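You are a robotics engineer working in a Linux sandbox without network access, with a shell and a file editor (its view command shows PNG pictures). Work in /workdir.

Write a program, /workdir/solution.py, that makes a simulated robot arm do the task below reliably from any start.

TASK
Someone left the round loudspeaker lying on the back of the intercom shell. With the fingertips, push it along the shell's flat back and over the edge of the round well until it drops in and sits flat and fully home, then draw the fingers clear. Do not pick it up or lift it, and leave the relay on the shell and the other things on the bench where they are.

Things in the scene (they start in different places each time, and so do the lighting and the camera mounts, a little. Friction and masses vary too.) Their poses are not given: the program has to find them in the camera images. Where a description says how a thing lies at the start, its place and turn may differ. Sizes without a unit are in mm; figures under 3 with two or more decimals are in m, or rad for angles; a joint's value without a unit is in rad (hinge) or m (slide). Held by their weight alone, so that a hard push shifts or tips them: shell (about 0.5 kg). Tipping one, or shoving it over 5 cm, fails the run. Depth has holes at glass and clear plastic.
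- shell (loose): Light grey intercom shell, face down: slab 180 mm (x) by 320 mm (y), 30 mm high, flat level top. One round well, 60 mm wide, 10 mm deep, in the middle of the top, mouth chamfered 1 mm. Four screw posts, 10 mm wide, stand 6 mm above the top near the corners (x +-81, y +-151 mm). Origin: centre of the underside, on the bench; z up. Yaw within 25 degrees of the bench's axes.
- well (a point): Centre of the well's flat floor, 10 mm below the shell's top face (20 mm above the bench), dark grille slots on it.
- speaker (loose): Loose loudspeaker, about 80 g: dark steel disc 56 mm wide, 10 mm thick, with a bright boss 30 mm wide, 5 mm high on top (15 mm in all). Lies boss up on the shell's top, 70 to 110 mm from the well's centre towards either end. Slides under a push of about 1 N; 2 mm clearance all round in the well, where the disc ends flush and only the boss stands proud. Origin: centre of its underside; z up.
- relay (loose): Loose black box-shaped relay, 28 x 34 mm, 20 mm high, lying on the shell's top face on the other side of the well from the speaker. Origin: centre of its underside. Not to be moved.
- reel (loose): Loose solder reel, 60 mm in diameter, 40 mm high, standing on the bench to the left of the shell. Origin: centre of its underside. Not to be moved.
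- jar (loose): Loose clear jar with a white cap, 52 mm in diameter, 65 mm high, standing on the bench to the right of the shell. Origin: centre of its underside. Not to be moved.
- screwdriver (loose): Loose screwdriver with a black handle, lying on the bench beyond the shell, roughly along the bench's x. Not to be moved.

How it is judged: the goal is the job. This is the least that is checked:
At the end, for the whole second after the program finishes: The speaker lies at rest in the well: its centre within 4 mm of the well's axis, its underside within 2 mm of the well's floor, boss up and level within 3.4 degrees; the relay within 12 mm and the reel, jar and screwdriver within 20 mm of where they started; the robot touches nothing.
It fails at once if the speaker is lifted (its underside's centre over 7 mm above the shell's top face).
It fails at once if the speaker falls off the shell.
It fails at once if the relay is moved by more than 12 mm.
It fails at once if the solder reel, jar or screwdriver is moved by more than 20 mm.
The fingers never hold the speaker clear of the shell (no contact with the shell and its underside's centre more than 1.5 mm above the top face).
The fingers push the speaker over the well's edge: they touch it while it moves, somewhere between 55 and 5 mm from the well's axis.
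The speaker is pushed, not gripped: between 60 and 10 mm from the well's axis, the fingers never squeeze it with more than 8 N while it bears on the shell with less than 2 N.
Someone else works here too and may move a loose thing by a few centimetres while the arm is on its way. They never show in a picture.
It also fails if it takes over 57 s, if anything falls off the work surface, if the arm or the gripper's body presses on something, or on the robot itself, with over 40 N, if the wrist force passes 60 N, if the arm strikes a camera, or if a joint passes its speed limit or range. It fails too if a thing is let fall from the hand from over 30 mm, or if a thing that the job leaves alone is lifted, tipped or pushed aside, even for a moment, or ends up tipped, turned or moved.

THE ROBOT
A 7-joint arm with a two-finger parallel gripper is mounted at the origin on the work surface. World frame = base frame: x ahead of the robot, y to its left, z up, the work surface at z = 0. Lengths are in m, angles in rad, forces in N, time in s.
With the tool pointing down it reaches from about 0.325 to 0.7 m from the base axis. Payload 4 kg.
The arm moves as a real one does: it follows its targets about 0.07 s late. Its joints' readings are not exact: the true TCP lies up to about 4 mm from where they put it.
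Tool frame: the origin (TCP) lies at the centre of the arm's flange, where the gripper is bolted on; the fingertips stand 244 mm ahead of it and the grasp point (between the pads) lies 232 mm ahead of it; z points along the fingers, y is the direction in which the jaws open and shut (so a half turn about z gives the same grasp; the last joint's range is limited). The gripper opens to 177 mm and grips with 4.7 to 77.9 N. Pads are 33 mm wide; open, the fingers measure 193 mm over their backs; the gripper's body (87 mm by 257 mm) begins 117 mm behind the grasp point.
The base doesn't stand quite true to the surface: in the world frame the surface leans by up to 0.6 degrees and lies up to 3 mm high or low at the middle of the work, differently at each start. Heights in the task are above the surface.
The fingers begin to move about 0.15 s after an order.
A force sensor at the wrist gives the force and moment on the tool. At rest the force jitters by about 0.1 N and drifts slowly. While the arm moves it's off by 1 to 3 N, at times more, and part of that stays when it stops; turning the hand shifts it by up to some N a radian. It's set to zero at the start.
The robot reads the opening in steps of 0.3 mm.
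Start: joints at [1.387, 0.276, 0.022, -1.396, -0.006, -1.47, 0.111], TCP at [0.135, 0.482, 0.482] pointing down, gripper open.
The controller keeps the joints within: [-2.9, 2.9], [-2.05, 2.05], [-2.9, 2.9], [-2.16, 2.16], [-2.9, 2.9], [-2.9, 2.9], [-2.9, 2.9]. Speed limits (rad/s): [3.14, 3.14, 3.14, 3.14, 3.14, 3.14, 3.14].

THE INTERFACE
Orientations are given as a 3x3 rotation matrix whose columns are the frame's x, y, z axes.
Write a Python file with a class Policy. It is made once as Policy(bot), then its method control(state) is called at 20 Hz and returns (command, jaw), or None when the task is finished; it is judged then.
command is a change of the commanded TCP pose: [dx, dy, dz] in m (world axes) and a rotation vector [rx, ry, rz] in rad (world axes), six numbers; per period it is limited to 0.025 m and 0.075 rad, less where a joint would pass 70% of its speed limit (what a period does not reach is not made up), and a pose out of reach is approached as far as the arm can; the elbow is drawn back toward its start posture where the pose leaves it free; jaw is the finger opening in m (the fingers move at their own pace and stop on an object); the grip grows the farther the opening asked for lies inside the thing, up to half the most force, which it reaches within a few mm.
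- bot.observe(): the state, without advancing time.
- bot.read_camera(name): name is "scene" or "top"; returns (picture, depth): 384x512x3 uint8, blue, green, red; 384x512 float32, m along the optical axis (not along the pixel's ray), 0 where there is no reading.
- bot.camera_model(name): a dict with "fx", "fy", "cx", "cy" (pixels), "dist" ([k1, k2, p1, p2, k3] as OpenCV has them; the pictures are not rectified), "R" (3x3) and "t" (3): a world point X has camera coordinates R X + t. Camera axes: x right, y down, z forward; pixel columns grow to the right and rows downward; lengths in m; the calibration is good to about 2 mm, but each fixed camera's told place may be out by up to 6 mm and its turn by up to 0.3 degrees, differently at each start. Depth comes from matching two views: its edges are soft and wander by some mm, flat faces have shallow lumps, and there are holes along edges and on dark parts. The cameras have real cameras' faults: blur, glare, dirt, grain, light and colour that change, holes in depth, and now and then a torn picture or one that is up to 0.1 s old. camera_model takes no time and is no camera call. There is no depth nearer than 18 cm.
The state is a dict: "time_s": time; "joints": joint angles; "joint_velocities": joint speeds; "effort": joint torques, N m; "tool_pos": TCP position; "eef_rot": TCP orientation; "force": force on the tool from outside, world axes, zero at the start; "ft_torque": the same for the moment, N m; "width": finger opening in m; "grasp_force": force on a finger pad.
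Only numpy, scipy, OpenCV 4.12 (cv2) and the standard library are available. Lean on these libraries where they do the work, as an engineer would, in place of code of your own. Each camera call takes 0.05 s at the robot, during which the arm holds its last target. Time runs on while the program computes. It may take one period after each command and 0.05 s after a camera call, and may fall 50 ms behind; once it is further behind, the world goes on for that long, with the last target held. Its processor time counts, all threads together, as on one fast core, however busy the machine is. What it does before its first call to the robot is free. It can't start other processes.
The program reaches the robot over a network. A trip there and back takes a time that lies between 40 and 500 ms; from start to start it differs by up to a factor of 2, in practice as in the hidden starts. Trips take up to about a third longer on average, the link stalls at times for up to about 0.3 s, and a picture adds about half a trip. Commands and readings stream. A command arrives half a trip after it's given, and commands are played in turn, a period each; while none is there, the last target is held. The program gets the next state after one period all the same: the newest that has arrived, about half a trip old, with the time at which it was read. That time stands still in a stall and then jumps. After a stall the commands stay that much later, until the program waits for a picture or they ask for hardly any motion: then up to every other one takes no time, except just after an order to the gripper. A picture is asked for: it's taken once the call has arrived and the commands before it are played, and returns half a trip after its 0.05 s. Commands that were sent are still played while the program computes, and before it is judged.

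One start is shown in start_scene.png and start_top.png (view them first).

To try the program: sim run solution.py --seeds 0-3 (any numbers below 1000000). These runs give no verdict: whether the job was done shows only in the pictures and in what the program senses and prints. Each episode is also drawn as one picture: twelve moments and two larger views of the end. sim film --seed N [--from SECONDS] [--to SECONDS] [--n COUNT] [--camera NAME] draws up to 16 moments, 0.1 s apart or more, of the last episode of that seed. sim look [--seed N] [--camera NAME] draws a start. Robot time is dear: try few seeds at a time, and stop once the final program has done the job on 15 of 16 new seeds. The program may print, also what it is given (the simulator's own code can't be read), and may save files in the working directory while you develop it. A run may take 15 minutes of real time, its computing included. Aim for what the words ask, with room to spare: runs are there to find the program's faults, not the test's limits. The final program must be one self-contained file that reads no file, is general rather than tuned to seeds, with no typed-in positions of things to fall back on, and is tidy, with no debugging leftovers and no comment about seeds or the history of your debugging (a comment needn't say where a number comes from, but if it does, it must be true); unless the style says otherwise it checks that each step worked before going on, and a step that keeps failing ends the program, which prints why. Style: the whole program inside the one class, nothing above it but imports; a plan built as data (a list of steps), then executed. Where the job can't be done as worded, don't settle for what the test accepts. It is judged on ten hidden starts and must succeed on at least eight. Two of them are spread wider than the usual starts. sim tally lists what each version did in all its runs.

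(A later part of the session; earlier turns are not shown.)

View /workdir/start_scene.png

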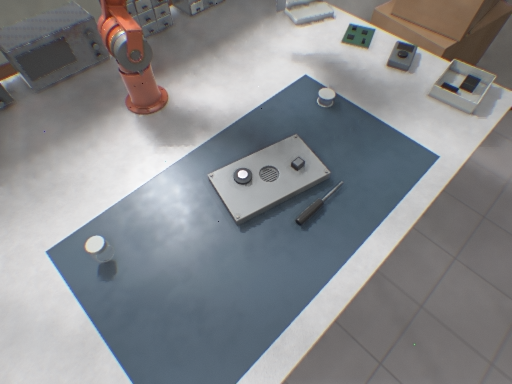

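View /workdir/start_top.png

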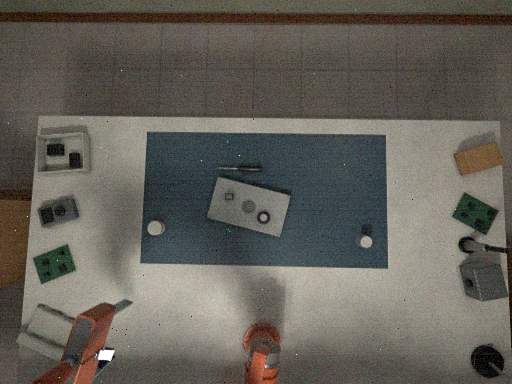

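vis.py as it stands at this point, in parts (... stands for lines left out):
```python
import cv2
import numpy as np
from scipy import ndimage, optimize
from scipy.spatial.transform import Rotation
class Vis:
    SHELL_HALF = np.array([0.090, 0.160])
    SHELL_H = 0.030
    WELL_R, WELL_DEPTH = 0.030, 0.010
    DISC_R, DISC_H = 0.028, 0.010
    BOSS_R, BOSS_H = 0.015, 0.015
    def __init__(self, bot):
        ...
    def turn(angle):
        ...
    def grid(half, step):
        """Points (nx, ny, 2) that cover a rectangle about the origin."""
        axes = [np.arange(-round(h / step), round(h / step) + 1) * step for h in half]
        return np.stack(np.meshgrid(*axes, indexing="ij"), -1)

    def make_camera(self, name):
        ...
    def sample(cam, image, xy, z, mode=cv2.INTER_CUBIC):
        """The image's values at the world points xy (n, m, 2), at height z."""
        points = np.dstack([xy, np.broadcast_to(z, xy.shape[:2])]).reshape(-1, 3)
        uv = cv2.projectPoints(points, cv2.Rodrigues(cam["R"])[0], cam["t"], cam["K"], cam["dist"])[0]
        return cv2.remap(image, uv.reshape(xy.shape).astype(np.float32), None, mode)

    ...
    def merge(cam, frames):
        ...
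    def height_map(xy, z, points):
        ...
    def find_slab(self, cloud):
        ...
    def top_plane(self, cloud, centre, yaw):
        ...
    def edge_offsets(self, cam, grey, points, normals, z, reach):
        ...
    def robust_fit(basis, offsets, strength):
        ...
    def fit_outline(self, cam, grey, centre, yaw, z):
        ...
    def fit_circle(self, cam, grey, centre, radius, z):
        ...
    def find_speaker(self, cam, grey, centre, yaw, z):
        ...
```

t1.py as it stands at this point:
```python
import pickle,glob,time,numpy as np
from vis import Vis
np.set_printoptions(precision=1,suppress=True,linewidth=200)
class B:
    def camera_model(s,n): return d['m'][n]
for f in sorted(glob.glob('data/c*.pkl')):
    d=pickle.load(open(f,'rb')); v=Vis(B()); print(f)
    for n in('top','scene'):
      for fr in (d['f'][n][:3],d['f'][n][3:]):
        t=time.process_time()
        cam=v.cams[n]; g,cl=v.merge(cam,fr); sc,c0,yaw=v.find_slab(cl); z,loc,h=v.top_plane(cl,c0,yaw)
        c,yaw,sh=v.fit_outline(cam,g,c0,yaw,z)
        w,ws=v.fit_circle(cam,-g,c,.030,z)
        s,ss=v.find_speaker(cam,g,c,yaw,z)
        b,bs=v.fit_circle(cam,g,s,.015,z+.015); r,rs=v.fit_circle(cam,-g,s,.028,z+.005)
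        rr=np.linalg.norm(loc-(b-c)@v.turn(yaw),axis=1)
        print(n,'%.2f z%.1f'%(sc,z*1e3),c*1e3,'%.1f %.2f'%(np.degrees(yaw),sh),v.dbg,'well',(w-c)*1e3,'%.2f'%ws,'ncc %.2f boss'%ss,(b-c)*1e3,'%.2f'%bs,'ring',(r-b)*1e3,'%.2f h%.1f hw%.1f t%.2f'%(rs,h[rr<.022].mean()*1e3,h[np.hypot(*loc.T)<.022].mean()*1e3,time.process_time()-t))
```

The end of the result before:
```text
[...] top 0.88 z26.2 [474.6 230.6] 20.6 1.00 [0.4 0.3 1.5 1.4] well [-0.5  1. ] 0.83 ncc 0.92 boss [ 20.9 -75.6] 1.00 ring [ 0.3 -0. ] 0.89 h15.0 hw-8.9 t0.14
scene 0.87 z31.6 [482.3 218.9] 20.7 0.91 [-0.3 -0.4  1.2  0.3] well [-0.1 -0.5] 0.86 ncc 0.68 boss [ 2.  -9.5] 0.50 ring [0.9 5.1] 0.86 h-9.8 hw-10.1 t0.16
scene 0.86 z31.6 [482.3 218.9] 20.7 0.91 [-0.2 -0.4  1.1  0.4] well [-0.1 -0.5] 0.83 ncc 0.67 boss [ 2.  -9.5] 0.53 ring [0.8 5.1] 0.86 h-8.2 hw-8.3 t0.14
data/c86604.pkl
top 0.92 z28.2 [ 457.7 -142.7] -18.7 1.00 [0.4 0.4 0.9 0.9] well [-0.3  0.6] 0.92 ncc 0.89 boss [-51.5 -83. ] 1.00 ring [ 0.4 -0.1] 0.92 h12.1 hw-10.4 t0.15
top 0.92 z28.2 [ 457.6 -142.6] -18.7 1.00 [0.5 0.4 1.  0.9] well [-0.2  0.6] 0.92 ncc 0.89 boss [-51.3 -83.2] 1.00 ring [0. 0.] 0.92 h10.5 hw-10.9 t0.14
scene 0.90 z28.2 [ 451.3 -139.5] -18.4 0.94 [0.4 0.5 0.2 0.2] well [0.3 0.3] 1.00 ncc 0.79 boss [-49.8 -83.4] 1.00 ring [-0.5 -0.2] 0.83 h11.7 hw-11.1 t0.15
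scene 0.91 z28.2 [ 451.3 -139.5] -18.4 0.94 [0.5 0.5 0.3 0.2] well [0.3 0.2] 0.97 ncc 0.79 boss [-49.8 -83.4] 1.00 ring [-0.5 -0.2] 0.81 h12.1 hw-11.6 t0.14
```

```bash
cd /workdir; cat > solution.py <<'E'
import cv2
import numpy as np
from scipy import ndimage, optimize, spatial
from scipy.spatial.transform import Rotation


class Policy:
    """Pushes the loudspeaker along the intercom shell and into its well.

    The fingers, a little apart, form a notch that centres the disc as they push it.
    The cameras are well off in absolute terms, but measure the speaker against the
    shell closely. So the shell's height is felt, a first push that stops short of the
    well shows how cameras and arm differ, and a second push takes the speaker home.

    Steps and motions are generators that yield one command per period.
    """

    # The parts (m).
    SHELL_HALF = np.array([0.090, 0.160])
    SHELL_H = 0.030
    POSTS = np.array([[1, 1], [1, -1], [-1, 1], [-1, -1]]) * [0.081, 0.151]
    POST_R = 0.005
    WELL_R = 0.030
    DISC_R, DISC_H = 0.028, 0.010
    BOSS_R, BOSS_H = 0.015, 0.015

    # The robot (m, s).
    PERIOD = 0.05
    TOOL_LENGTH = 0.244
    PAD_WIDTH, PAD_THICKNESS = 0.033, 0.008
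    REACH = (0.335, 0.72)

    # The method (m, s, N).
    PUSH_GAP = 0.040        # narrower than the disc, wider than the boss
    TOUCH_GAP = 0.004
    NOTCH = PAD_WIDTH / 2 + np.sqrt(DISC_R ** 2 - (PUSH_GAP / 2) ** 2)  # tool axis to disc centre
    SKIM = 0.0035           # fingertips above the shell while they push
    TRAVEL_Z = 0.105        # fingertips above everything near the shell
    SHORT_OF_WELL = 0.034   # the first push ends here, where the disc still lies flat
    TOUCH_FORCE = 2.5
    BLOCKED_FORCE = 5.0
    LAST_START = 45.0       # a step begun later might overrun the time allowed

    class Failed(Exception):
        """A step did not do what it should."""

    def __init__(self, bot):
        self.bot = bot
        self.cams = {name: self.make_camera(name) for name in ("top", "scene")}
        self.state = bot.observe()
        self.jaw = self.TOUCH_GAP
        self.seen = None          # the latest look
        self.top_z = None         # the shell's top as the arm feels it
        self.bias = np.zeros(2)   # arm coordinates minus camera coordinates
        self.calibrated = False
        plan = [  # what, how, tries
            ("find the shell and the speaker", self.survey, 3),
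            ("feel the height of the shell", self.feel_top, 3),
            ("push the speaker up to the well", self.push_to_edge, 4),
            ("push the speaker home and draw clear", self.push_home, 4),
        ]
        self.commands = self.execute(plan)

    def control(self, state):
        self.state = state
        command = next(self.commands, None)
        return None if command is None else (command, self.jaw)

    def execute(self, plan):
        for name, step, tries in plan:
            try:
                yield from self.attempt(name, step, tries)
            except self.Failed as why:
                print(f"Gave up: could not {name}: {why}.")
                return
        print("Done: the speaker sits in the well.")

    def attempt(self, name, step, tries):
        for left in reversed(range(tries)):
            if self.state["time_s"] > self.LAST_START:
                raise self.Failed("no time is left")
            try:
                yield from step()
                return
            except self.Failed as why:
                yield from self.rise()
                if not left:
                    raise
                print(f"Trying again to {name}: {why}.")

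    # ------------------------------------------------------------------- steps

    def survey(self):
        yield from self.wait(1)
        self.look()

    def feel_top(self):
        """Touch a bare spot of the shell with the shut fingers."""
        yield from self.refresh()
        before = self.seen
        direction = self.unit(before["well"] - before["speaker"])
        spot = self.bare_spot()
        self.jaw = self.TOUCH_GAP
        yield from self.travel(spot, self.hand_yaw(spot, direction))
        yield from self.arrive([*spot, before["top"] + 0.032], 0.12)
        if (yield from self.creep([*spot, before["top"] + 0.011], 0.03, self.BLOCKED_FORCE)):
            raise self.Failed("the fingers met something above the shell")
        yield from self.settle()
        touch = yield from self.creep([*spot, before["top"] - 0.014], 0.005, self.TOUCH_FORCE)
        if not touch:
            raise self.Failed("the fingers felt no shell")
        self.top_z = touch[2]
        yield from self.rise()
        self.jaw = self.PUSH_GAP
        yield from self.refresh()
        if self.room(spot[None])[0] < 0.005:
            raise self.Failed("something was moved and the spot touched may not have been bare")

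    def push_to_edge(self):
        """Stop short of the well, and compare where the arm left the speaker with where it is seen."""
        yield from self.refresh()
        well = self.seen["well"]
        left_at, length = yield from self.push(self.SHORT_OF_WELL, 0.035)
        bias = left_at - self.seen["speaker"]
        if np.linalg.norm(self.seen["well"] - well) > 0.004:
            raise self.Failed("the shell has moved")
        if length > 0.015:
            if np.linalg.norm(bias) > 0.016:
                raise self.Failed("the speaker did not follow the fingers")
            self.bias, self.calibrated = bias, True

    def push_home(self):
        yield from self.refresh()
        if not self.is_home():
            yield from self.push(0.0, 0.015)
        if not self.is_home():
            off = np.linalg.norm(self.seen["speaker"] - self.seen["well"])
            raise self.Failed(f"the speaker is {off * 1e3:.1f} mm off the well's axis "
                              f"and {self.seen['proud'] * 1e3:.1f} mm above its floor")

    def is_home(self):
        return np.linalg.norm(self.seen["speaker"] - self.seen["well"]) < 0.0035 and self.seen["proud"] < 0.003

    def push(self, short, speed):
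        """Push to `short` of the well's axis, draw clear and look.

        Returns where the notch left the speaker, in arm coordinates, and how far it pushed.
        """
        speaker = self.seen["speaker"] + self.bias
        run_up = 0.008 if self.calibrated else 0.016
        direction, length = self.choose_push(short, run_up)
        start = speaker - (self.NOTCH + run_up) * direction
        end = speaker + (length - self.NOTCH) * direction
        z = self.top_z + self.SKIM
        yield from self.travel(start, self.hand_yaw(start, direction))
        yield from self.arrive([*start, self.top_z + 0.026], 0.12)
        if (yield from self.creep([*start, z], 0.025, self.BLOCKED_FORCE)):
            raise self.Failed("the fingers came down on something")
        yield from self.arrive([*start, z], 0.02)
        yield from self.creep([*end, z], speed, self.BLOCKED_FORCE)
        yield from self.settle()
        left_at = self.tip()[:2] + self.NOTCH * direction
        yield from self.move(self.target - [*(0.006 * direction), 0], 0.03)
        yield from self.refresh()
        return left_at, (left_at - speaker) @ direction

    def refresh(self):
        """Stand aside and look, unless the arm has not moved since the last look."""
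        if not self.seen["fresh"]:
            yield from self.rise()
            yield from self.travel(self.lookout(), self.yaw)
            self.look()

    # ---------------------------------------------------------------- planning

    def room(self, points):
        """How much flat, bare shell surrounds each point."""
        seen = self.seen
        local = (points - seen["well"]) @ seen["frame"]
        return np.min([(self.SHELL_HALF - np.abs(local)).min(1),
                       np.linalg.norm(local, axis=1) - self.WELL_R,
                       np.linalg.norm(points - seen["speaker"], axis=1) - self.DISC_R - self.PAD_WIDTH / 2,
                       seen["obstacles"].query(points)[0] - self.PAD_WIDTH / 2], 0)

    def bare_spot(self):
        """A roomy spot beside the well, far from whatever stands on the shell."""
        seen = self.seen
        spots = seen["well"] + self.grid((0.07, 0.04), 0.005).reshape(-1, 2) @ seen["frame"].T
        apart = np.minimum(np.linalg.norm(spots - seen["speaker"], axis=1) - self.DISC_R,
                           seen["obstacles"].query(spots)[0])
        return spots[np.argmax(self.room(spots) + 0.3 * apart - 5 * self.beyond_reach(spots))]

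    def beyond_reach(self, points):
        radius = np.linalg.norm(points, axis=-1)
        return np.abs(radius - np.clip(radius, *self.REACH))

    def choose_push(self, short, run_up):
        """Direction and length: at the well if the fingers have room, else a short leg nearly so."""
        way = self.seen["well"] - self.seen["speaker"]
        length = max(np.linalg.norm(way) - short, 0.0)
        middle = (self.PUSH_GAP + self.PAD_THICKNESS) / 2
        pad = self.grid((self.PAD_WIDTH / 2, self.PAD_THICKNESS / 2), 0.004).reshape(-1, 2)
        pads = np.vstack([pad + (0, middle), pad - (0, middle)])
        options = []
        for swerve in np.radians(np.arange(-60, 61, 5)):
            frame = self.turn(np.arctan2(way[1], way[0]) + swerve)
            start = self.seen["speaker"] - (self.NOTCH + run_up) * frame[:, 0]
            free = self.seen["obstacles"].query(start + pads @ frame.T)[0].min()
            lack = max(run_up / 2 - free, 0.0) + self.beyond_reach(start)
            options.append((abs(swerve) + 200 * lack, swerve, frame[:, 0]))
        _, swerve, direction = min(options, key=lambda option: option[0])
        return direction, min(length * np.cos(swerve), 0.035) if swerve else length

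    def hand_yaw(self, place, direction):
        """Of the two hand turns that push along `direction`, one that suits the last joint."""
        bearing = np.arctan2(place[1], place[0])
        heading = np.arctan2(direction[1], direction[0])
        easy, near = (to + self.wrap(heading - to, np.pi) for to in (bearing, self.yaw))
        return near if self.top_z is not None and abs(near - bearing) < 2.5 else easy

    def lookout(self):
        """The nearest place at which the hand and arm, taken as balls, hide none of the shell."""
        places = self.grid((0.2, 0.46), 0.02).reshape(-1, 2) + (0.45, 0.0)
        radius, bearing = np.linalg.norm(places, axis=1), np.arctan2(places[:, 1], places[:, 0])
        places = places[(radius > 0.38) & (radius < 0.66) & (np.abs(self.yaw - bearing) < 2.6)]
        across = self.turn(self.yaw)[:, 1]
        balls = [(places + side * across, self.TRAVEL_Z + 0.17, 0.06) for side in (-0.09, 0.0, 0.09)]
        balls += [(places, self.TRAVEL_Z + up, size) for up, size in ((0.03, 0.045), (0.3, 0.07), (0.43, 0.08))]
        balls += [(places * part, z, 0.08) for part, z in ((0.8, 0.6), (0.55, 0.66), (0.3, 0.72))]
        rim = self.seen["well"] + (self.grid((1, 1), 0.5).reshape(-1, 2) * self.SHELL_HALF) @ self.seen["frame"].T
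        hidden = np.zeros(len(places))
        for cam in self.cams.values():
            sights = self.unit(np.c_[rim, np.full(len(rim), self.SHELL_H)] - cam["eye"])
            for xy, z, size in balls:
                centres = np.c_[xy, np.full(len(xy), z)] - cam["eye"]
                miss = np.linalg.norm(np.cross(centres[:, None], sights), axis=-1).min(1)
                hidden = np.maximum(hidden, size - miss)
        return places[np.argmin(np.linalg.norm(places - self.target[:2], axis=1) + 20 * hidden)]

    # ------------------------------------------------------------------ motion
    # Positions are those of the point between the fingertips. `target` and `yaw`
    # are where the commands given so far will leave the hand.

    def tip(self):
        return self.state["tool_pos"] + self.TOOL_LENGTH * self.state["eef_rot"][:, 2]

    @staticmethod
    def wait(periods):
        for _ in range(periods):
            yield np.zeros(6)

    def ease(self, duration):
        """Shares of a motion, period by period, that start and stop gently."""
        count = max(int(np.ceil(duration / self.PERIOD)), 3)
        return (1 - np.cos(np.pi * np.arange(1, count + 1) / count)) / 2

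    def aim(self, target, yaw):
        command = np.r_[target - self.target, 0.0, 0.0, yaw - self.yaw]
        self.target, self.yaw = np.array(target), yaw
        self.seen["fresh"] = False
        return command

    def move(self, goal, speed):
        start, way = self.target, goal - self.target
        for share in self.ease(np.linalg.norm(way) / speed):
            yield self.aim(start + share * way, self.yaw)

    def rise(self):
        if self.target[2] < self.TRAVEL_Z - 0.005:
            yield from self.move([*self.target[:2], self.TRAVEL_Z], 0.15)

    def travel(self, place, yaw):
        """Swing about the base to above a place."""
        start, goal = (np.array([np.hypot(x, y), np.arctan2(y, x), z, turn])
                       for x, y, z, turn in ((*self.target, self.yaw), (*place, self.TRAVEL_Z, yaw)))
        for share in self.ease(0.3 + np.max(np.abs(goal - start) / (0.3, 0.75, 0.3, 0.9))):
            radius, bearing, z, turn = start + share * (goal - start)
            yield self.aim([radius * np.cos(bearing), radius * np.sin(bearing), z], turn)

    def settle(self):
        """Wait until the hand has caught up with the commands and stands still."""
        trail = {}
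        for period in range(40):
            yield from self.wait(1)
            trail[self.state["time_s"]] = self.tip()
            still = len(trail) >= 4 and np.ptp(list(trail.values())[-3:], axis=0).max() < 0.0003
            if still and (period >= 18 or np.linalg.norm(self.tip() - self.target) < 0.002):
                return

    def arrive(self, goal, speed):
        """Move to a goal and take out what error is left there, in place and in turn."""
        yield from self.move(goal, speed)
        upright = Rotation.from_euler("xz", [np.pi, self.yaw])
        for _ in range(4):
            yield from self.settle()
            shift = goal - (self.state["tool_pos"] - (0, 0, self.TOOL_LENGTH))
            twist = (upright * Rotation.from_matrix(self.state["eef_rot"]).inv()).as_rotvec()
            miss = np.linalg.norm(goal - self.tip())
            if miss < 0.0008 and np.linalg.norm(twist) < 0.01:
                return
            duration = max(np.linalg.norm(shift) / 0.1, np.linalg.norm(twist) / 0.5)
            for part in np.diff(self.ease(duration), prepend=0):
                yield part * np.r_[shift, twist]
        if miss > 0.004:
            raise self.Failed("the arm cannot reach the place")

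    def creep(self, goal, speed, limit):
        """Go steadily to a goal. If a force resists, go back to where it was felt and return that point."""
        start, way = self.target, goal - self.target
        direction, rest = self.unit(way), self.state["force"]
        count = int(np.ceil(np.linalg.norm(way) / speed / self.PERIOD))
        done = 0
        for _ in range(3 * count + 20):
            if (rest - self.state["force"]) @ direction > limit:
                felt = self.tip()
                yield self.aim(felt, self.yaw)
                return list(felt)
            lead = (self.target - self.tip()) @ direction
            if done == count and lead < 0.001:
                break
            if done < count and lead < 0.001 + 0.4 * speed:  # do not run on blind while the link stalls
                done += 1
            yield self.aim(start + way * done / count, self.yaw)
        return None

    # ------------------------------------------------------------------ vision

    def look(self):
        """Measure the shell, the speaker and whatever else stands near them."""
        views = []
        for name, cam in self.cams.items():
            view = self.view_shell(cam, [self.bot.read_camera(name) for _ in range(3)])
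            if view:
                views.append(view)
        if not views:
            raise self.Failed("no camera sees the shell")
        self.seen = self.combine(views)

    def view_shell(self, cam, frames):
        """One camera's picture and points, with the shell's pose as it sees it; None if it does not."""
        grey = np.median([cv2.cvtColor(picture.astype(np.float32), cv2.COLOR_BGR2GRAY) for picture, _ in frames], 0)
        depths = np.array([depth for _, depth in frames])
        valid = (depths > 0).sum(0) > len(frames) / 2
        cloud = cam["eye"] + cam["rays"][valid] * np.median(depths, 0)[valid, None]
        cloud = cloud[(cloud[:, 2] > -0.04) & (cloud[:, 2] < 0.09)]
        match, centre, yaw = self.find_slab(cloud)
        if match < 0.6:
            return None
        top, heights = self.fit_top(cloud, centre, yaw)
        centre, yaw, share = self.fit_outline(cam, grey, centre, yaw, top)
        if share < 0.5:
            return None
        return dict(cam=cam, grey=grey, xy=cloud[:, :2], heights=heights, well=centre, yaw=yaw, top=top, share=share)

    def combine(self, views):
        """Join the views in the shell's own frame, where the cameras' mounting errors cancel."""
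        for view in views:
            view["yaw"] = views[0]["yaw"] + self.wrap(view["yaw"] - views[0]["yaw"], np.pi)
            view["frame"] = self.turn(view["yaw"])
            view["local"] = (view["xy"] - view["well"]) @ view["frame"]
        well, yaw, top = (np.mean([view[key] for view in views], 0) for key in ("well", "yaw", "top"))
        local, heights = (np.concatenate([view[key] for view in views]) for key in ("local", "heights"))
        frame = self.turn(yaw)

        rough = self.find_speaker(views)
        proud = self.speaker_height(local, heights, rough)
        sunk = np.clip(self.DISC_H - proud, 0, self.DISC_H) if np.linalg.norm(rough) < self.WELL_R / 2 else 0.0
        speaker = self.fit_boss(views, rough, self.BOSS_H - sunk)

        area = self.grid(self.SHELL_HALF + 0.08, 0.004)
        standing = self.height_map(local, heights, area) > 0.007
        standing &= np.linalg.norm(area - speaker, axis=-1) > self.DISC_R + 0.010
        standing = ndimage.binary_opening(standing, np.ones((3, 3)))
        posts = (self.POSTS[:, None] + self.POST_R * self.circle(12)).reshape(-1, 2)
        obstacles = spatial.KDTree(well + np.vstack([area[standing], posts]) @ frame.T)
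        return dict(well=well, frame=frame, top=top, speaker=well + frame @ speaker, proud=proud,
                    obstacles=obstacles, fresh=True)

    def find_slab(self, cloud):
        """Match, rough centre and rough yaw of the shell, from the heights above the bench."""
        step = 0.006
        area = self.grid((0.36, 0.60), step) + (np.mean(self.REACH), 0.0)
        height = self.height_map(cloud[:, :2], cloud[:, 2], area)
        height -= np.nanmedian(height)
        vote = (np.abs(height - self.SHELL_H) < 0.014).astype(np.float32) - (np.abs(height) < 0.014)
        patch = self.grid((0.21, 0.21), step)
        options = []
        for yaw in np.radians(np.arange(-90, 90, 3)):
            outside = (np.abs(patch @ self.turn(yaw)) - self.SHELL_HALF).max(-1)
            kernel = np.select([outside < 0, outside < 0.02], [1.0, -1.0]).astype(np.float32)
            match = cv2.filter2D(vote, -1, kernel / np.abs(kernel).sum(), borderType=cv2.BORDER_CONSTANT)
            options.append((match.max(), area.reshape(-1, 2)[match.argmax()], yaw))
        return max(options, key=lambda option: option[0])

    def fit_top(self, cloud, centre, yaw):
        """Height of the shell's top at its centre, and every point's height above that face."""
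        local = (cloud[:, :2] - centre) @ self.turn(yaw)
        basis, z = np.c_[np.ones(len(cloud)), local], cloud[:, 2]
        bare = (np.abs(local) < self.SHELL_HALF - 0.014).all(1) & (np.hypot(*local.T) > self.WELL_R + 0.01)
        plane = np.array([np.median(z[bare]), 0, 0])
        for limit in (0.006, 0.004, 0.004):
            flat = bare & (np.abs(z - basis @ plane) < limit)
            plane = np.linalg.lstsq(basis[flat], z[flat], rcond=None)[0]
        return plane[0], z - basis @ plane

    def fit_outline(self, cam, grey, centre, yaw, z):
        """The shell's centre and yaw from the four edges of its top, and the share of them that agrees."""
        spread = np.linspace(-0.85, 0.85, 30)[:, None]
        sides = np.array([[1.0, 0], [-1, 0], [0, 1], [0, -1]])
        points = np.vstack([(side + spread * side[::-1]) * self.SHELL_HALF for side in sides])
        normals = np.repeat(sides, len(spread), 0)
        lever = points[:, 0] * normals[:, 1] - points[:, 1] * normals[:, 0]
        basis = np.c_[normals, lever, np.ones(len(lever))]
        for reach in (0.012, 0.006, 0.003):
            frame = self.turn(yaw)
            fit, share = self.fit_edges(cam, grey, centre + points @ frame.T, normals @ frame.T, z, reach, basis)
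            centre, yaw = centre + frame @ fit[:2], yaw + fit[2]
        return centre, yaw, share

    def find_speaker(self, views):
        """Rough place on the shell of a bright boss in a dark ring."""
        step = 0.002
        area, patch = self.grid(self.SHELL_HALF + 0.02, step), self.grid((0.032, 0.032), step)
        matches = []
        for view in views:
            eye = view["cam"]["eye"]
            lean = (view["well"] - eye[:2]) @ view["frame"] / (eye[2] - view["top"])
            boss, face, foot = (np.linalg.norm(patch - lean * (z - self.DISC_H), axis=-1) < radius for z, radius in
                                ((self.BOSS_H, self.BOSS_R), (self.DISC_H, self.DISC_R), (0.0, self.DISC_R)))
            model = cv2.GaussianBlur(np.select([boss, face | foot], [1.4, 0.0], 1.0).astype(np.float32), (0, 0), 1.2)
            plan_view = self.sample(view["cam"], view["grey"], view["well"] + area @ view["frame"].T,
                                    view["top"] + self.DISC_H)
            matches.append(cv2.matchTemplate(plan_view, model, cv2.TM_CCOEFF_NORMED))
        match = np.mean(matches, 0)
        if match.max() < 0.4:
            raise self.Failed("the speaker is not seen on the shell")
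        row, column = np.add(np.unravel_index(match.argmax(), match.shape), len(patch) // 2)
        return area[row, column]

    def speaker_height(self, local, heights, place):
        """How far the disc's face stands above the shell around it: zero when it is home."""
        radius = np.linalg.norm(local - place, axis=1)
        inner = self.DISC_R - 0.005
        on = radius < inner
        around = (np.abs(radius - 0.05) < 0.01) & (np.abs(heights) < 0.005)
        if on.sum() < 20 or around.sum() < 20:
            raise self.Failed("there is no depth at the speaker")
        boss_share = (self.BOSS_H - self.DISC_H) * (self.BOSS_R / inner) ** 2
        return heights[on].mean() - heights[around].mean() - boss_share

    def fit_boss(self, views, rough, height):
        """Exact place of the boss on the shell; sharp and steep views count most."""
        normals = self.circle(36)
        basis = np.c_[normals, np.ones(len(normals))]
        places, weights = [], []
        for view in views:
            cam, z = view["cam"], view["top"] + height
            centre = view["well"] + view["frame"] @ rough
            for reach in (0.008, 0.005, 0.003):
                fit, share = self.fit_edges(cam, view["grey"], centre + self.BOSS_R * normals, normals, z, reach, basis)
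                centre = centre + fit[:2]
            slant = np.linalg.norm(centre - cam["eye"][:2]) / (cam["eye"][2] - z)
            if share > 0.6:
                places.append((centre - view["well"]) @ view["frame"])
                weights.append((share * view["share"]) ** 4 / (0.15 + slant ** 2))
        if not places:
            raise self.Failed("the speaker's boss is not seen clearly")
        return np.average(places, 0, weights)

    def fit_edges(self, cam, grey, points, normals, z, reach, basis):
        """Find the bright-to-dark edge along each normal and explain the offsets as basis @ fit.

        Returns the fit and the share of the points that agree with it.
        """
        along = np.arange(-reach - 0.003, reach + 0.0031, 0.0005)
        profile = self.sample(cam, grey, points[:, None] + along[:, None] * normals[:, None], z)
        fall = -ndimage.gaussian_filter1d(profile, 3, axis=1, order=1, mode="nearest")
        peak = np.where(np.abs(along) <= reach, fall, -np.inf).argmax(1)
        strength = np.maximum(fall[np.arange(len(peak)), peak], 0)
        crest = np.maximum(fall - strength[:, None] / 2, 0) * (np.abs(along - along[peak, None]) < 0.006)
        offsets_mm = 1e3 * crest @ along / (crest.sum(1) + 1e-9)
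        weight = np.minimum(strength / (np.median(strength) + 1e-9), 1.0)
        fit = optimize.least_squares(lambda p: weight * (basis @ p - offsets_mm), np.zeros(basis.shape[1]),
                                     jac=lambda p: weight[:, None] * basis, loss="cauchy", f_scale=0.8).x
        return fit / 1e3, np.mean((np.abs(basis @ fit - offsets_mm) < 1.5) & (weight > 0.3))

    # ---------------------------------------------------------------- geometry

    def make_camera(self, name):
        cam = dict(self.bot.camera_model(name))
        cam["K"] = np.array([[cam["fx"], 0, cam["cx"]], [0, cam["fy"], cam["cy"]], [0, 0, 1]])
        pixels = np.stack(np.meshgrid(np.arange(512.0), np.arange(384.0)), -1)
        flat = cv2.undistortPoints(pixels.reshape(-1, 1, 2), cam["K"], cam["dist"]).reshape(pixels.shape)
        cam["rays"] = np.dstack([flat, np.ones(pixels.shape[:2])]) @ cam["R"]
        cam["eye"] = -cam["t"] @ cam["R"]
        return cam

    @staticmethod
    def sample(cam, image, xy, z):
        """The image's values at the world points xy (n, m, 2), at height z."""
        points = np.dstack([xy, np.full(xy.shape[:2], z)]).reshape(-1, 3)
        pixels = cv2.projectPoints(points, cv2.Rodrigues(cam["R"])[0], cam["t"], cam["K"], cam["dist"])[0]
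        return cv2.remap(image, pixels.reshape(xy.shape).astype(np.float32), None, cv2.INTER_CUBIC)

    @staticmethod
    def height_map(xy, z, area):
        """Mean z in each cell of a grid, small gaps filled; NaN where nothing is seen."""
        half = (area[1, 1] - area[0, 0]) / 2
        span = np.c_[area[0, 0] - half, area[-1, -1] + half]
        total, count = (ndimage.gaussian_filter(np.histogram2d(*xy.T, area.shape[:2], span, weights=w)[0], 0.8)
                        for w in (z, None))
        return np.where(count > 0.03, total / np.maximum(count, 1e-9), np.nan)

    @staticmethod
    def grid(half, step):
        """Points (nx, ny, 2) that cover a rectangle about the origin."""
        axes = [np.arange(-round(h / step), round(h / step) + 1) * step for h in half]
        return np.stack(np.meshgrid(*axes, indexing="ij"), -1)

    @staticmethod
    def circle(count):
        angles = np.linspace(0, 2 * np.pi, count, endpoint=False)
        return np.c_[np.cos(angles), np.sin(angles)]

    @staticmethod
    def turn(angle):
        return np.array([[np.cos(angle), -np.sin(angle)], [np.sin(angle), np.cos(angle)]])

    @staticmethod
    def unit(vectors):
        return vectors / np.linalg.norm(vectors, axis=-1, keepdims=True)

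    @staticmethod
    def wrap(angle, period):
        return (angle + period / 2) % period - period / 2
E
python3 - <<'E'
s=open('/workdir/solution.py').read()
s=s.replace("""        self.jaw = self.TOUCH_GAP
        self.seen = None ""","""        self.target = self.tip()
        self.yaw = np.arctan2(self.state["eef_rot"][1, 0], self.state["eef_rot"][0, 0])
        self.jaw = self.TOUCH_GAP
        self.seen = None """)
open('/workdir/solution.py','w').write(s)
E
cat > wrap.txt <<'E'

import pickle
Base = Policy
np.set_printoptions(precision=1, suppress=True, linewidth=200)
class Policy(Base):
    def __init__(s, bot):
        super().__init__(bot); s.log=[]; s.fr=[]; s.ph=''
        s.id=int(abs(s.cams['top']['t'][0])*1e7)%100000; print('id',s.id)
    def view_shell(s,cam,frames):
        s.fr.append(frames); v=super().view_shell(cam,frames)
        if not v or v['share']<.85: print('  weak view',cam['eye'][0]>.7,v and v['share'])
        return v
    def look(s):
        super().look(); e=s.seen
        print('t%.1f look well'%s.state['time_s'],e['well']*1e3,'rel',(e['speaker']-e['well'])*1e3,'top %.1f proud %.1f'%(e['top']*1e3,e['proud']*1e3),'felt',s.top_z and round(s.top_z*1e3,1),'bias',s.bias*1e3)
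    def push(s,*a):
        r=yield from super().push(*a); b=(r[0]-s.seen['speaker'])*1e3; u=s.u
        print('   left-seen along %.1f across %.1f len %.1f'%(b@u,u[0]*b[1]-u[1]*b[0],r[1]*1e3)); return r
    def choose_push(s,*a):
        r=super().choose_push(*a); s.u=r[0]
        c=r[0]@s.unit(s.seen['well']-s.seen['speaker'])
        if c<.9999: print('   swerve',np.degrees(np.arccos(c)))
        return r
    def creep(s,g,*a):
        s.ph='c'; r=yield from super().creep(g,*a); s.ph=''
        if r: print('   t%.1f contact, to go'%s.state['time_s'],(np.array(g)-r)*1e3)
        return r
    def control(s,st):
        r=super().control(st)
        s.log.append([st['time_s'],*s.tip(),*s.target,*st['force'],s.ph=='c',st['width'],st['grasp_force'],*st['joints']])
        if r is None: pickle.dump(dict(log=np.array(s.log),fr=s.fr,m={n:s.bot.camera_model(n) for n in s.cams},st=st),open('/workdir/data/r%d.pkl'%s.id,'wb'))
        return r
E
cat > t2.py <<'E'
import pickle,glob,time,numpy as np
from solution import Policy
np.set_printoptions(precision=1,suppress=True,linewidth=200)
class B:
    k=0
    def camera_model(s,n): return d['m'][n]
    def observe(s): return d['st']
    def read_camera(s,n): s.k+=1; return d['f'][n][s.k%4]
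for f in sorted(glob.glob('data/c*.pkl')):
    d=pickle.load(open(f,'rb')); p=Policy(B()); t=time.process_time(); p.look(); e=p.seen
    print(time.process_time()-t,e['well']*1e3,(e['speaker']-e['well'])*1e3,e['proud'],e['obstacles'].n,p.bare_spot()*1e3,p.choose_push(.034,.016))
    p.target=np.r_[e['speaker'],.1]; t=time.process_time();print(p.lookout()*1e3,time.process_time()-t)
E
OMP_NUM_THREADS=1 python3 t2.py; python3 -c "import matplotlib"
```

```text
0.39147370100000006 [585.8 -95.3] [ -4.8 -97.3] 0.009938690142180746 128 [645.4 -86.3] (array([0., 1.]), np.float64(0.06340104619441411))
[ 490. -300.] 0.009725969000000001
0.37383364899999993 [604.3  -9.6] [-49.1 -44.7] 0.010830186423999784 124 [568.5  48.2] (array([0.7, 0.7]), np.float64(0.032422859025432085))
[ 430. -160.] 0.008990055000000163
0.36312825699999984 [478.5 224.7] [ 20.9 -75.6] 0.01088178759010031 186 [531.1 255.3] (array([-0.3,  1. ]), np.float64(0.04441315872309133))
[390.   0.] 0.008715998000000003
0.3629331630000001 [ 454.5 -141. ] [-51.  -83.3] 0.009780265063015575 123 [ 509.8 -164.9] (array([0.5, 0.9]), np.float64(0.0636502148095102))
[ 350. -300.] 0.008368908000000008
Traceback (most recent call last):
  File "<string>", line 1, in <module>
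    import matplotlib
ModuleNotFoundError: No module named 'matplotlib'
```

```bash
cd /workdir; cat solution.py wrap.txt > dev.py; sim run dev.py --seeds 1
```

```text
seed 1: ran (35.13 s, 1.21 s of it while the program computed)
  peaks (forces smoothed over 0.04 s; joint_speed as a share of its limit): {'wrist_N': 8.8, 'joint_speed': 0.48}
  printed:
    id 65298
    t0.0 look well [478.5 224.7] rel [ 20.9 -75.6] top 28.8 proud 10.7 felt None bias [0. 0.]
       t10.2 contact, to go [  0.8   0.3 -13.5]
    t11.4 look well [478.5 224.9] rel [ 20.8 -75.7] top 28.7 proud 11.0 felt 28.4 bias [0. 0.]
    t22.5 look well [478.6 224.6] rel [  8.7 -33.4] top 28.9 proud 9.4 felt 28.4 bias [0. 0.]
       left-seen along 1.1 across -0.3 len 44.7
    t32.1 look well [478.6 224.9] rel [-0.3  1.5] top 28.8 proud 0.2 felt 28.4 bias [-0.   1.1]
       left-seen along -0.3 across -0.1 len 34.9
    Done: the speaker sits in the well.
seed 1 drawn, picture: /workdir/pics/film_5_1.png
1 run
```

View /workdir/pics/film_5_1.png

```bash
cd /workdir; cat > pl.py <<'E'
import pickle,sys,numpy as np
np.set_printoptions(precision=1,suppress=True,linewidth=200,floatmode='fixed')
L=pickle.load(open('data/r%s.pkl'%sys.argv[1],'rb'))['log']
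a,b,k=float(sys.argv[2]),float(sys.argv[3]),int(sys.argv[4])
for r in L[(L[:,0]>=a)&(L[:,0]<=b)][::k]: print('%.2f'%r[0],r[1:4]*1e3,(r[4:7]-r[1:4])*1e3,r[7:10],int(r[10]),'%.1f %.1f'%(r[11]*1e3,r[12]))
E
python3 pl.py 65298 2 33 4
```

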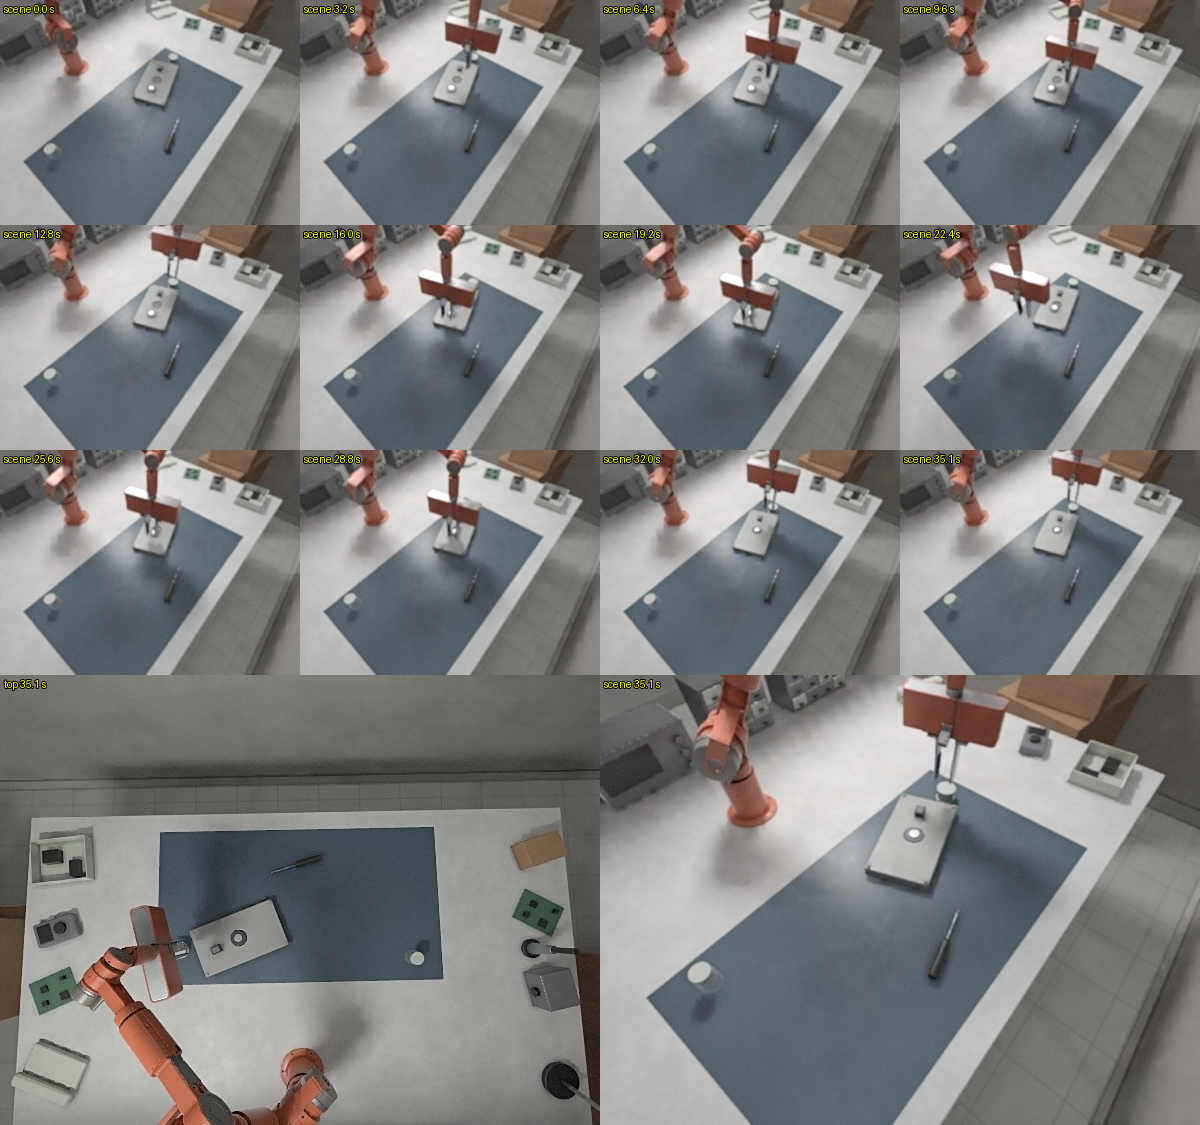

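```text
2.01 [139.1 482.1 235.6] [ 53.3  -6.5 -17.5] [-1.0 -0.0  0.4] 0 4.1 0.0
2.21 [180.1 477.3 224.3] [ 90.2 -22.9 -29.5] [ 0.1  1.6 -0.1] 0 4.1 0.0
2.40 [249.9 461.6 203.4] [110.3 -49.3 -36.4] [0.3 0.1 1.4] 0 4.1 0.0
2.61 [341.2 423.6 175.5] [100.4 -69.8 -35.7] [0.9 1.4 1.3] 0 4.1 0.0
2.80 [415.3 375.4 151.4] [ 83.8 -79.4 -33.0] [0.3 1.4 1.4] 0 4.1 0.0
2.98 [478.4 316.0 129.5] [ 49.3 -55.9 -22.9] [ 1.4 -0.6 -0.4] 0 4.1 0.0
3.20 [519.3 266.9 112.7] [ 11.8 -11.7 -14.2] [ 2.8 -0.1 -1.2] 0 4.1 0.0
3.41 [528.3 256.0 108.1] [  2.9  -0.7 -40.8] [0.2 0.4 2.0] 0 4.1 0.0
3.60 [529.1 260.1  81.6] [  2.1  -4.8 -20.7] [ 1.3  0.7 -1.3] 0 4.1 0.0
3.81 [527.2 258.9  65.5] [ 4.0 -3.7 -4.7] [1.0 1.1 0.0] 0 4.1 0.0
4.01 [526.8 258.5  64.7] [ 4.3 -3.3 -3.9] [ 0.9  1.2 -0.2] 0 4.1 0.0
4.21 [526.9 257.6  64.2] [ 4.2 -2.3 -3.3] [ 1.1  1.0 -0.1] 0 4.1 0.0
4.40 [527.0 257.2  63.8] [ 4.2 -1.9 -3.0] [1.0 1.1 0.1] 0 4.1 0.0
4.61 [527.1 257.2  64.3] [ 4.0 -2.0 -3.5] [ 1.1  1.1 -0.1] 0 4.1 0.0
4.81 [529.7 255.9  64.5] [ 1.4 -0.7 -3.6] [1.3 1.1 0.6] 0 4.1 0.0
5.02 [531.7 253.1  63.3] [-0.6  2.1 -2.5] [1.2 0.9 0.2] 0 4.1 0.0
5.21 [530.5 255.8  62.2] [ 0.6 -0.5 -1.4] [1.2 1.1 0.1] 0 4.1 0.0
5.41 [530.5 256.1  61.9] [ 0.6 -0.8 -1.1] [ 1.0  1.1 -0.1] 0 4.1 0.0
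5.61 [531.4 255.6  61.8] [-0.3 -0.4 -1.0] [0.9 1.3 0.2] 0 4.1 0.0
5.81 [532.1 254.4  60.9] [-1.0  0.8 -0.0] [1.0 1.0 0.1] 0 4.1 0.0
6.00 [532.1 254.7  60.8] [-1.0  0.5  0.0] [0.8 0.8 0.2] 0 4.1 0.0
6.21 [532.0 255.6  60.7] [-0.9 -0.4  0.1] [1.0 1.0 0.1] 0 4.1 0.0
6.42 [531.9 256.1  60.7] [-0.8 -0.8 -1.3] [0.9 1.0 0.1] 1 4.1 0.0
6.61 [530.5 255.4  59.7] [ 0.6 -0.2 -5.9] [0.7 1.0 0.4] 1 4.1 0.0
6.81 [530.8 255.3  56.9] [ 0.3 -0.1 -8.7] [ 1.1  1.2 -0.2] 1 4.1 0.0
7.01 [530.8 255.2  51.4] [ 0.4  0.0 -8.8] [1.0 0.9 0.0] 1 4.1 0.0
7.21 [530.4 255.0  44.7] [ 0.7  0.2 -4.9] [ 0.9  0.9 -0.2] 1 4.1 0.0
7.41 [530.1 254.9  40.0] [ 1.1  0.3 -0.1] [ 0.9  0.8 -0.0] 0 4.1 0.0
7.61 [530.3 255.0  40.0] [ 0.8  0.3 -0.7] [1.0 1.0 0.0] 1 4.1 0.0
7.81 [530.4 255.0  39.9] [ 0.7  0.2 -1.6] [1.1 1.1 0.2] 1 4.1 0.0
8.00 [530.3 255.0  38.9] [ 0.8  0.3 -1.6] [1.0 1.0 0.3] 1 4.1 0.0
8.21 [530.3 255.0  37.8] [ 0.8  0.3 -1.5] [ 1.1  1.1 -0.0] 1 4.1 0.0
8.41 [530.3 255.0  36.8] [ 0.8  0.3 -1.5] [1.1 1.0 0.2] 1 4.1 0.0
8.61 [530.3 255.0  35.8] [ 0.8  0.3 -1.5] [1.0 1.1 0.1] 1 4.1 0.0
8.80 [530.3 255.0  34.8] [ 0.9  0.3 -1.5] [1.0 1.0 0.0] 1 4.1 0.0
9.01 [530.3 255.0  33.8] [ 0.9  0.3 -1.4] [0.9 1.0 0.0] 1 4.1 0.0
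9.21 [530.3 255.0  32.8] [ 0.9  0.3 -1.5] [1.0 1.0 0.3] 1 4.1 0.0
9.41 [530.3 255.0  31.8] [ 0.8  0.3 -1.5] [1.0 1.2 0.1] 1 4.1 0.0
9.61 [530.3 255.0  30.8] [ 0.8  0.3 -1.5] [1.0 1.1 0.2] 1 4.1 0.0
9.80 [530.3 255.0  29.8] [ 0.9  0.3 -1.5] [1.0 0.9 0.4] 1 4.1 0.0
9.99 [530.3 254.9  28.9] [ 0.8  0.3 -1.6] [ 0.9  1.0 -0.0] 1 4.1 0.0
10.21 [530.3 255.0  28.3] [-0.0 -0.0  1.6] [-0.2  0.8  4.8] 0 4.1 2.3
10.42 [530.3 255.0  28.3] [ 0.0  0.0 32.9] [0.2 1.3 8.0] 0 4.1 4.0
10.61 [526.2 252.8  45.8] [ 4.0  2.2 53.1] [ 1.8  0.9 -1.1] 0 4.1 0.0
10.81 [528.2 254.0  87.5] [-0.9  8.6 17.5] [0.6 1.6 0.7] 0 4.1 0.0
11.01 [528.5 254.8 102.7] [-24.4  58.8   2.3] [0.9 0.7 0.1] 0 4.1 0.0
11.20 [514.9 288.4 106.4] [-46.5  85.8  -1.4] [1.0 0.1 1.3] 0 25.7 0.0
11.41 [476.8 361.9 106.8] [-26.8  38.1  -1.8] [ 1.4  2.0 -1.4] 0 39.9 0.0
13.31 [449.2 399.7 105.3] [ 13.6 -25.4  -0.3] [1.1 0.9 0.1] 0 39.9 0.0
13.49 [454.4 389.7 104.0] [ 35.4 -85.0   1.0] [-0.5  2.5 -0.4] 0 39.9 0.0
13.69 [479.6 332.1 103.4] [  30.3 -117.1    1.6] [ 1.7  1.3 -0.8] 0 39.9 0.0
13.90 [505.6 240.7 103.9] [   9.3 -102.5    1.1] [2.3 0.8 0.2] 0 39.9 0.0
14.11 [515.2 150.9 104.3] [ -2.0 -50.3   0.7] [ 1.6 -0.1  0.3] 0 39.9 0.0
14.31 [512.3 101.3 104.5] [  0.7  -2.3 -12.1] [ 1.1 -0.8  0.1] 0 39.9 0.0
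14.51 [513.3  97.9 100.3] [ -0.3   1.1 -40.0] [1.0 1.2 1.7] 0 39.9 0.0
14.71 [512.3  98.2  69.6] [  0.7   0.8 -15.2] [ 1.0  1.3 -0.6] 0 39.9 0.0
14.91 [512.2  98.8  55.8] [ 0.9  0.1 -1.4] [1.1 1.0 0.1] 0 39.9 0.0
15.10 [512.2 100.2  55.3] [ 0.9 -1.2 -1.0] [0.9 1.1 0.1] 0 39.9 0.0
15.31 [512.1  99.5  54.8] [ 1.0 -0.6 -0.4] [ 1.1  1.0 -0.1] 0 39.9 0.0
15.51 [512.1  98.9  54.6] [ 0.9  0.1 -0.2] [1.1 1.0 0.1] 0 39.9 0.0
15.71 [512.2  98.7  54.5] [ 0.8  0.3 -0.1] [0.9 1.0 0.1] 0 39.9 0.0
15.91 [512.4  98.4  53.8] [0.7 0.6 0.5] [ 1.0  1.1 -0.0] 0 39.9 0.0
16.11 [512.5  98.5  53.8] [0.6 0.5 0.6] [ 0.9  0.8 -0.0] 0 39.9 0.0
16.31 [512.5  98.9  53.7] [0.6 0.1 0.6] [1.0 1.0 0.0] 0 39.9 0.0
16.51 [513.2  99.0  54.1] [-0.2 -0.0  0.3] [ 0.8  0.8 -0.1] 0 39.9 0.0
16.70 [513.9  99.3  54.4] [-0.9 -0.3 -0.1] [0.9 1.0 0.1] 0 39.9 0.0
16.90 [514.0  99.3  54.4] [-1.0 -0.3 -2.5] [1.0 1.0 0.1] 1 39.9 0.0
17.10 [514.9  99.5  55.1] [-1.9 -0.5 -8.3] [ 1.0  1.0 -0.1] 1 39.9 0.0
17.31 [515.5  99.7  52.2] [ -2.4  -0.8 -10.4] [ 1.3  0.9 -0.1] 1 39.9 0.0
17.51 [514.2  99.4  45.7] [-1.2 -0.4 -8.8] [ 1.2  0.9 -0.3] 1 39.9 0.0
17.71 [513.8  99.2  39.8] [-0.7 -0.2 -8.0] [ 1.3  1.4 -0.2] 1 39.9 0.0
17.92 [513.6  99.1  34.3] [-0.5 -0.1 -2.5] [1.4 1.2 0.1] 1 39.9 0.0
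18.11 [513.5  99.1  32.8] [-0.4 -0.1 -0.9] [ 1.1  1.1 -0.0] 0 39.9 0.0
18.31 [513.5  99.2  32.7] [-0.4 -0.2 -0.9] [1.1 0.9 0.0] 0 39.9 0.0
18.51 [513.5  99.1  32.7] [-0.5 -0.1 -0.9] [1.0 0.9 0.1] 0 39.9 0.0
18.72 [513.2  99.0  32.3] [-0.1  0.0 -0.4] [ 1.0  0.8 -0.0] 0 39.9 0.0
18.91 [513.1  98.9  32.1] [-1.4  5.1 -0.2] [1.2 0.9 0.0] 1 39.9 0.0
19.11 [512.6  99.3  31.8] [-2.7 11.4  0.1] [ 1.0  0.7 -0.2] 1 39.9 0.0
19.31 [510.5 106.9  31.2] [-2.5 10.5  0.7] [ 1.4  0.7 -0.1] 1 39.9 0.0
19.51 [508.1 115.5  30.7] [-1.9  8.5  1.1] [1.3 1.1 0.1] 1 39.9 0.1
19.71 [506.1 122.4  30.8] [-1.7  8.2  1.0] [ 0.8  0.5 -0.1] 1 39.9 0.1
19.91 [504.8 128.6  31.5] [-2.2  8.7  0.3] [ 1.2  0.8 -0.2] 1 39.9 0.1
20.10 [503.2 134.8  31.9] [-2.5  9.1 -0.0] [ 0.9  1.0 -0.5] 1 39.9 0.1
20.32 [501.2 142.0  32.0] [-2.3  8.6 -0.1] [ 1.1  0.7 -0.4] 1 39.9 0.1
20.51 [499.5 148.4  32.0] [-2.4  8.9 -0.1] [ 1.4  0.9 -0.1] 1 39.9 0.1
20.71 [497.6 155.1  31.9] [-0.5  2.3 -0.1] [1.3 0.7 0.1] 1 39.9 0.1
20.90 [496.8 157.5  31.9] [ 0.2 -0.2 -0.0] [1.2 0.6 0.0] 0 39.9 0.1
21.10 [496.8 157.5  31.9] [ 1.8 -6.0 -0.0] [1.2 0.6 0.0] 0 39.9 0.1
21.29 [497.5 155.5  31.9] [ 1.2 -4.0 25.2] [ 1.3  1.5 -0.1] 0 39.9 0.0
21.51 [497.0 149.6  42.9] [ 1.6  1.9 55.2] [ 0.5  0.7 -2.3] 0 39.9 0.0
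21.71 [498.2 150.7  86.0] [-1.2 -6.9 19.0] [0.9 0.9 1.8] 0 39.9 0.0
21.91 [498.7 150.7 105.2] [-16.3 -59.7  -0.2] [ 0.2  1.9 -0.5] 0 39.9 0.0
22.11 [490.6 114.3 105.6] [-39.4 -93.9  -0.6] [ 2.4  2.9 -0.2] 0 39.9 0.0
22.30 [466.1  46.3 106.0] [-47.0 -74.8  -1.0] [2.3 1.0 0.3] 0 39.9 0.0
22.51 [428.0 -19.5 106.5] [-17.0 -19.2  -1.5] [ 0.2 -1.0  0.3] 0 39.9 0.0
24.40 [409.5 -39.5 104.9] [23.9 30.9  0.1] [1.1 0.8 0.3] 0 39.9 0.0
24.60 [426.2 -21.6 104.3] [41.8 75.8  0.7] [ 0.2 -0.3  0.3] 0 39.9 0.0
24.80 [460.2  37.2 104.0] [31.4 83.6  1.0] [ 1.8  0.7 -0.7] 0 39.9 0.0
25.00 [488.9 108.1 103.8] [ 9.5 41.5  1.2] [ 2.5  0.7 -0.3] 0 39.9 0.0
25.20 [497.8 148.7 103.6] [  0.6   1.0 -19.6] [ 1.7  2.9 -0.1] 0 39.9 0.0
25.39 [499.3 150.9  94.6] [ -0.9  -1.2 -38.7] [0.7 1.2 1.1] 0 39.9 0.0
25.60 [499.3 150.4  61.3] [-0.9 -0.7 -7.0] [ 1.0  0.9 -1.0] 0 39.9 0.0
25.77 [499.0 149.4  54.9] [-0.6  0.2 -0.5] [1.2 1.0 0.4] 0 39.9 0.0
26.00 [498.7 149.5  54.6] [-0.2  0.1 -5.3] [1.2 1.1 0.1] 1 39.9 0.0
26.20 [498.5 149.6  51.0] [-0.1  0.1 -6.6] [ 1.2  1.2 -0.0] 1 39.9 0.0
26.40 [498.4 149.6  45.8] [-0.0  0.1 -6.4] [ 1.1  0.9 -0.1] 1 39.9 0.0
26.59 [498.5 149.6  40.9] [-0.0  0.1 -6.5] [ 1.0  1.2 -0.2] 1 39.9 0.0
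26.79 [498.4 149.6  35.9] [-0.0  0.1 -4.0] [0.9 0.9 0.2] 1 39.9 0.0
27.00 [498.1 149.5  31.8] [0.3 0.2 0.0] [1.1 0.9 0.0] 0 39.9 0.0
27.20 [498.2 149.5  31.9] [ 0.3  0.2 -0.0] [1.1 0.9 0.1] 0 39.9 0.0
27.39 [498.2 149.5  31.9] [-0.3  2.4 -0.1] [ 1.1  1.0 -0.0] 1 39.9 0.0
27.60 [497.8 150.0  31.8] [-0.7  4.7  0.1] [1.2 0.8 0.1] 1 39.9 0.0
27.80 [496.8 153.2  31.6] [-0.5  4.4  0.2] [0.9 0.8 0.1] 1 39.9 0.0
28.00 [495.7 156.7  31.5] [-0.1  3.8  0.4] [1.2 0.9 0.1] 1 39.9 0.1
28.21 [495.1 159.4  31.5] [-0.2  4.0  0.3] [ 1.2  0.9 -0.0] 1 39.9 0.1
28.35 [494.8 161.4  31.7] [-0.7  4.9  0.1] [ 1.4  0.6 -0.2] 1 39.9 0.1
28.61 [494.2 165.1  31.9] [-0.8  4.1 -0.1] [ 1.2  0.5 -0.0] 1 39.9 0.1
28.80 [493.6 167.9  32.0] [-1.0  4.2 -0.1] [ 1.2  0.9 -0.0] 1 39.9 0.1
29.00 [493.0 170.8  32.0] [-1.2  4.2 -0.1] [1.4 0.9 0.1] 1 39.9 0.1
29.20 [492.4 173.7  32.0] [-1.3  4.2 -0.1] [1.1 0.8 0.0] 1 39.9 0.1
29.39 [491.8 176.5  32.0] [-1.5  4.3 -0.2] [1.2 0.8 0.3] 1 39.9 0.1
29.60 [491.1 179.5  32.0] [-1.5  4.1 -0.2] [1.6 0.7 0.5] 1 39.9 0.2
29.79 [490.0 182.2  32.0] [-1.2  4.4 -0.1] [1.0 0.8 0.0] 1 39.9 0.0
30.00 [489.0 185.5  31.9] [-1.0  3.9 -0.1] [ 1.3  1.0 -0.0] 1 39.9 0.0
30.20 [488.3 188.4  31.9] [-0.6  2.4 -0.1] [ 1.0  1.0 -0.0] 1 39.9 0.0
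30.40 [487.6 191.0  31.9] [ 0.1 -0.2 -0.1] [1.2 1.4 0.0] 0 39.9 0.0
30.60 [487.5 191.2  31.9] [ 0.7 -2.4 -0.1] [1.2 1.1 0.1] 0 39.9 0.0
30.80 [487.6 191.3  31.9] [ 1.6 -6.2  1.7] [0.9 1.5 0.3] 0 39.9 0.0
31.00 [489.5 185.7  32.0] [-0.3 -0.7 36.4] [1.4 0.7 0.2] 0 39.9 0.0
31.18 [487.6 183.1  52.8] [ 1.6  1.9 50.4] [ 1.3  1.4 -0.7] 0 39.9 0.0
31.40 [488.9 184.7  96.0] [ 0.6 17.8  9.0] [0.7 1.2 1.6] 0 39.9 0.0
31.60 [490.6 187.4 105.8] [-6.0 82.7 -0.8] [ 0.6 -0.6  0.0] 0 39.9 0.0
31.80 [489.4 244.8 106.9] [-22.5 106.8  -1.9] [ 1.5 -0.6  0.7] 0 39.9 0.0
32.00 [474.2 332.9 106.6] [-23.3  65.1  -1.6] [ 0.8  0.8 -0.1] 0 39.9 0.0
```

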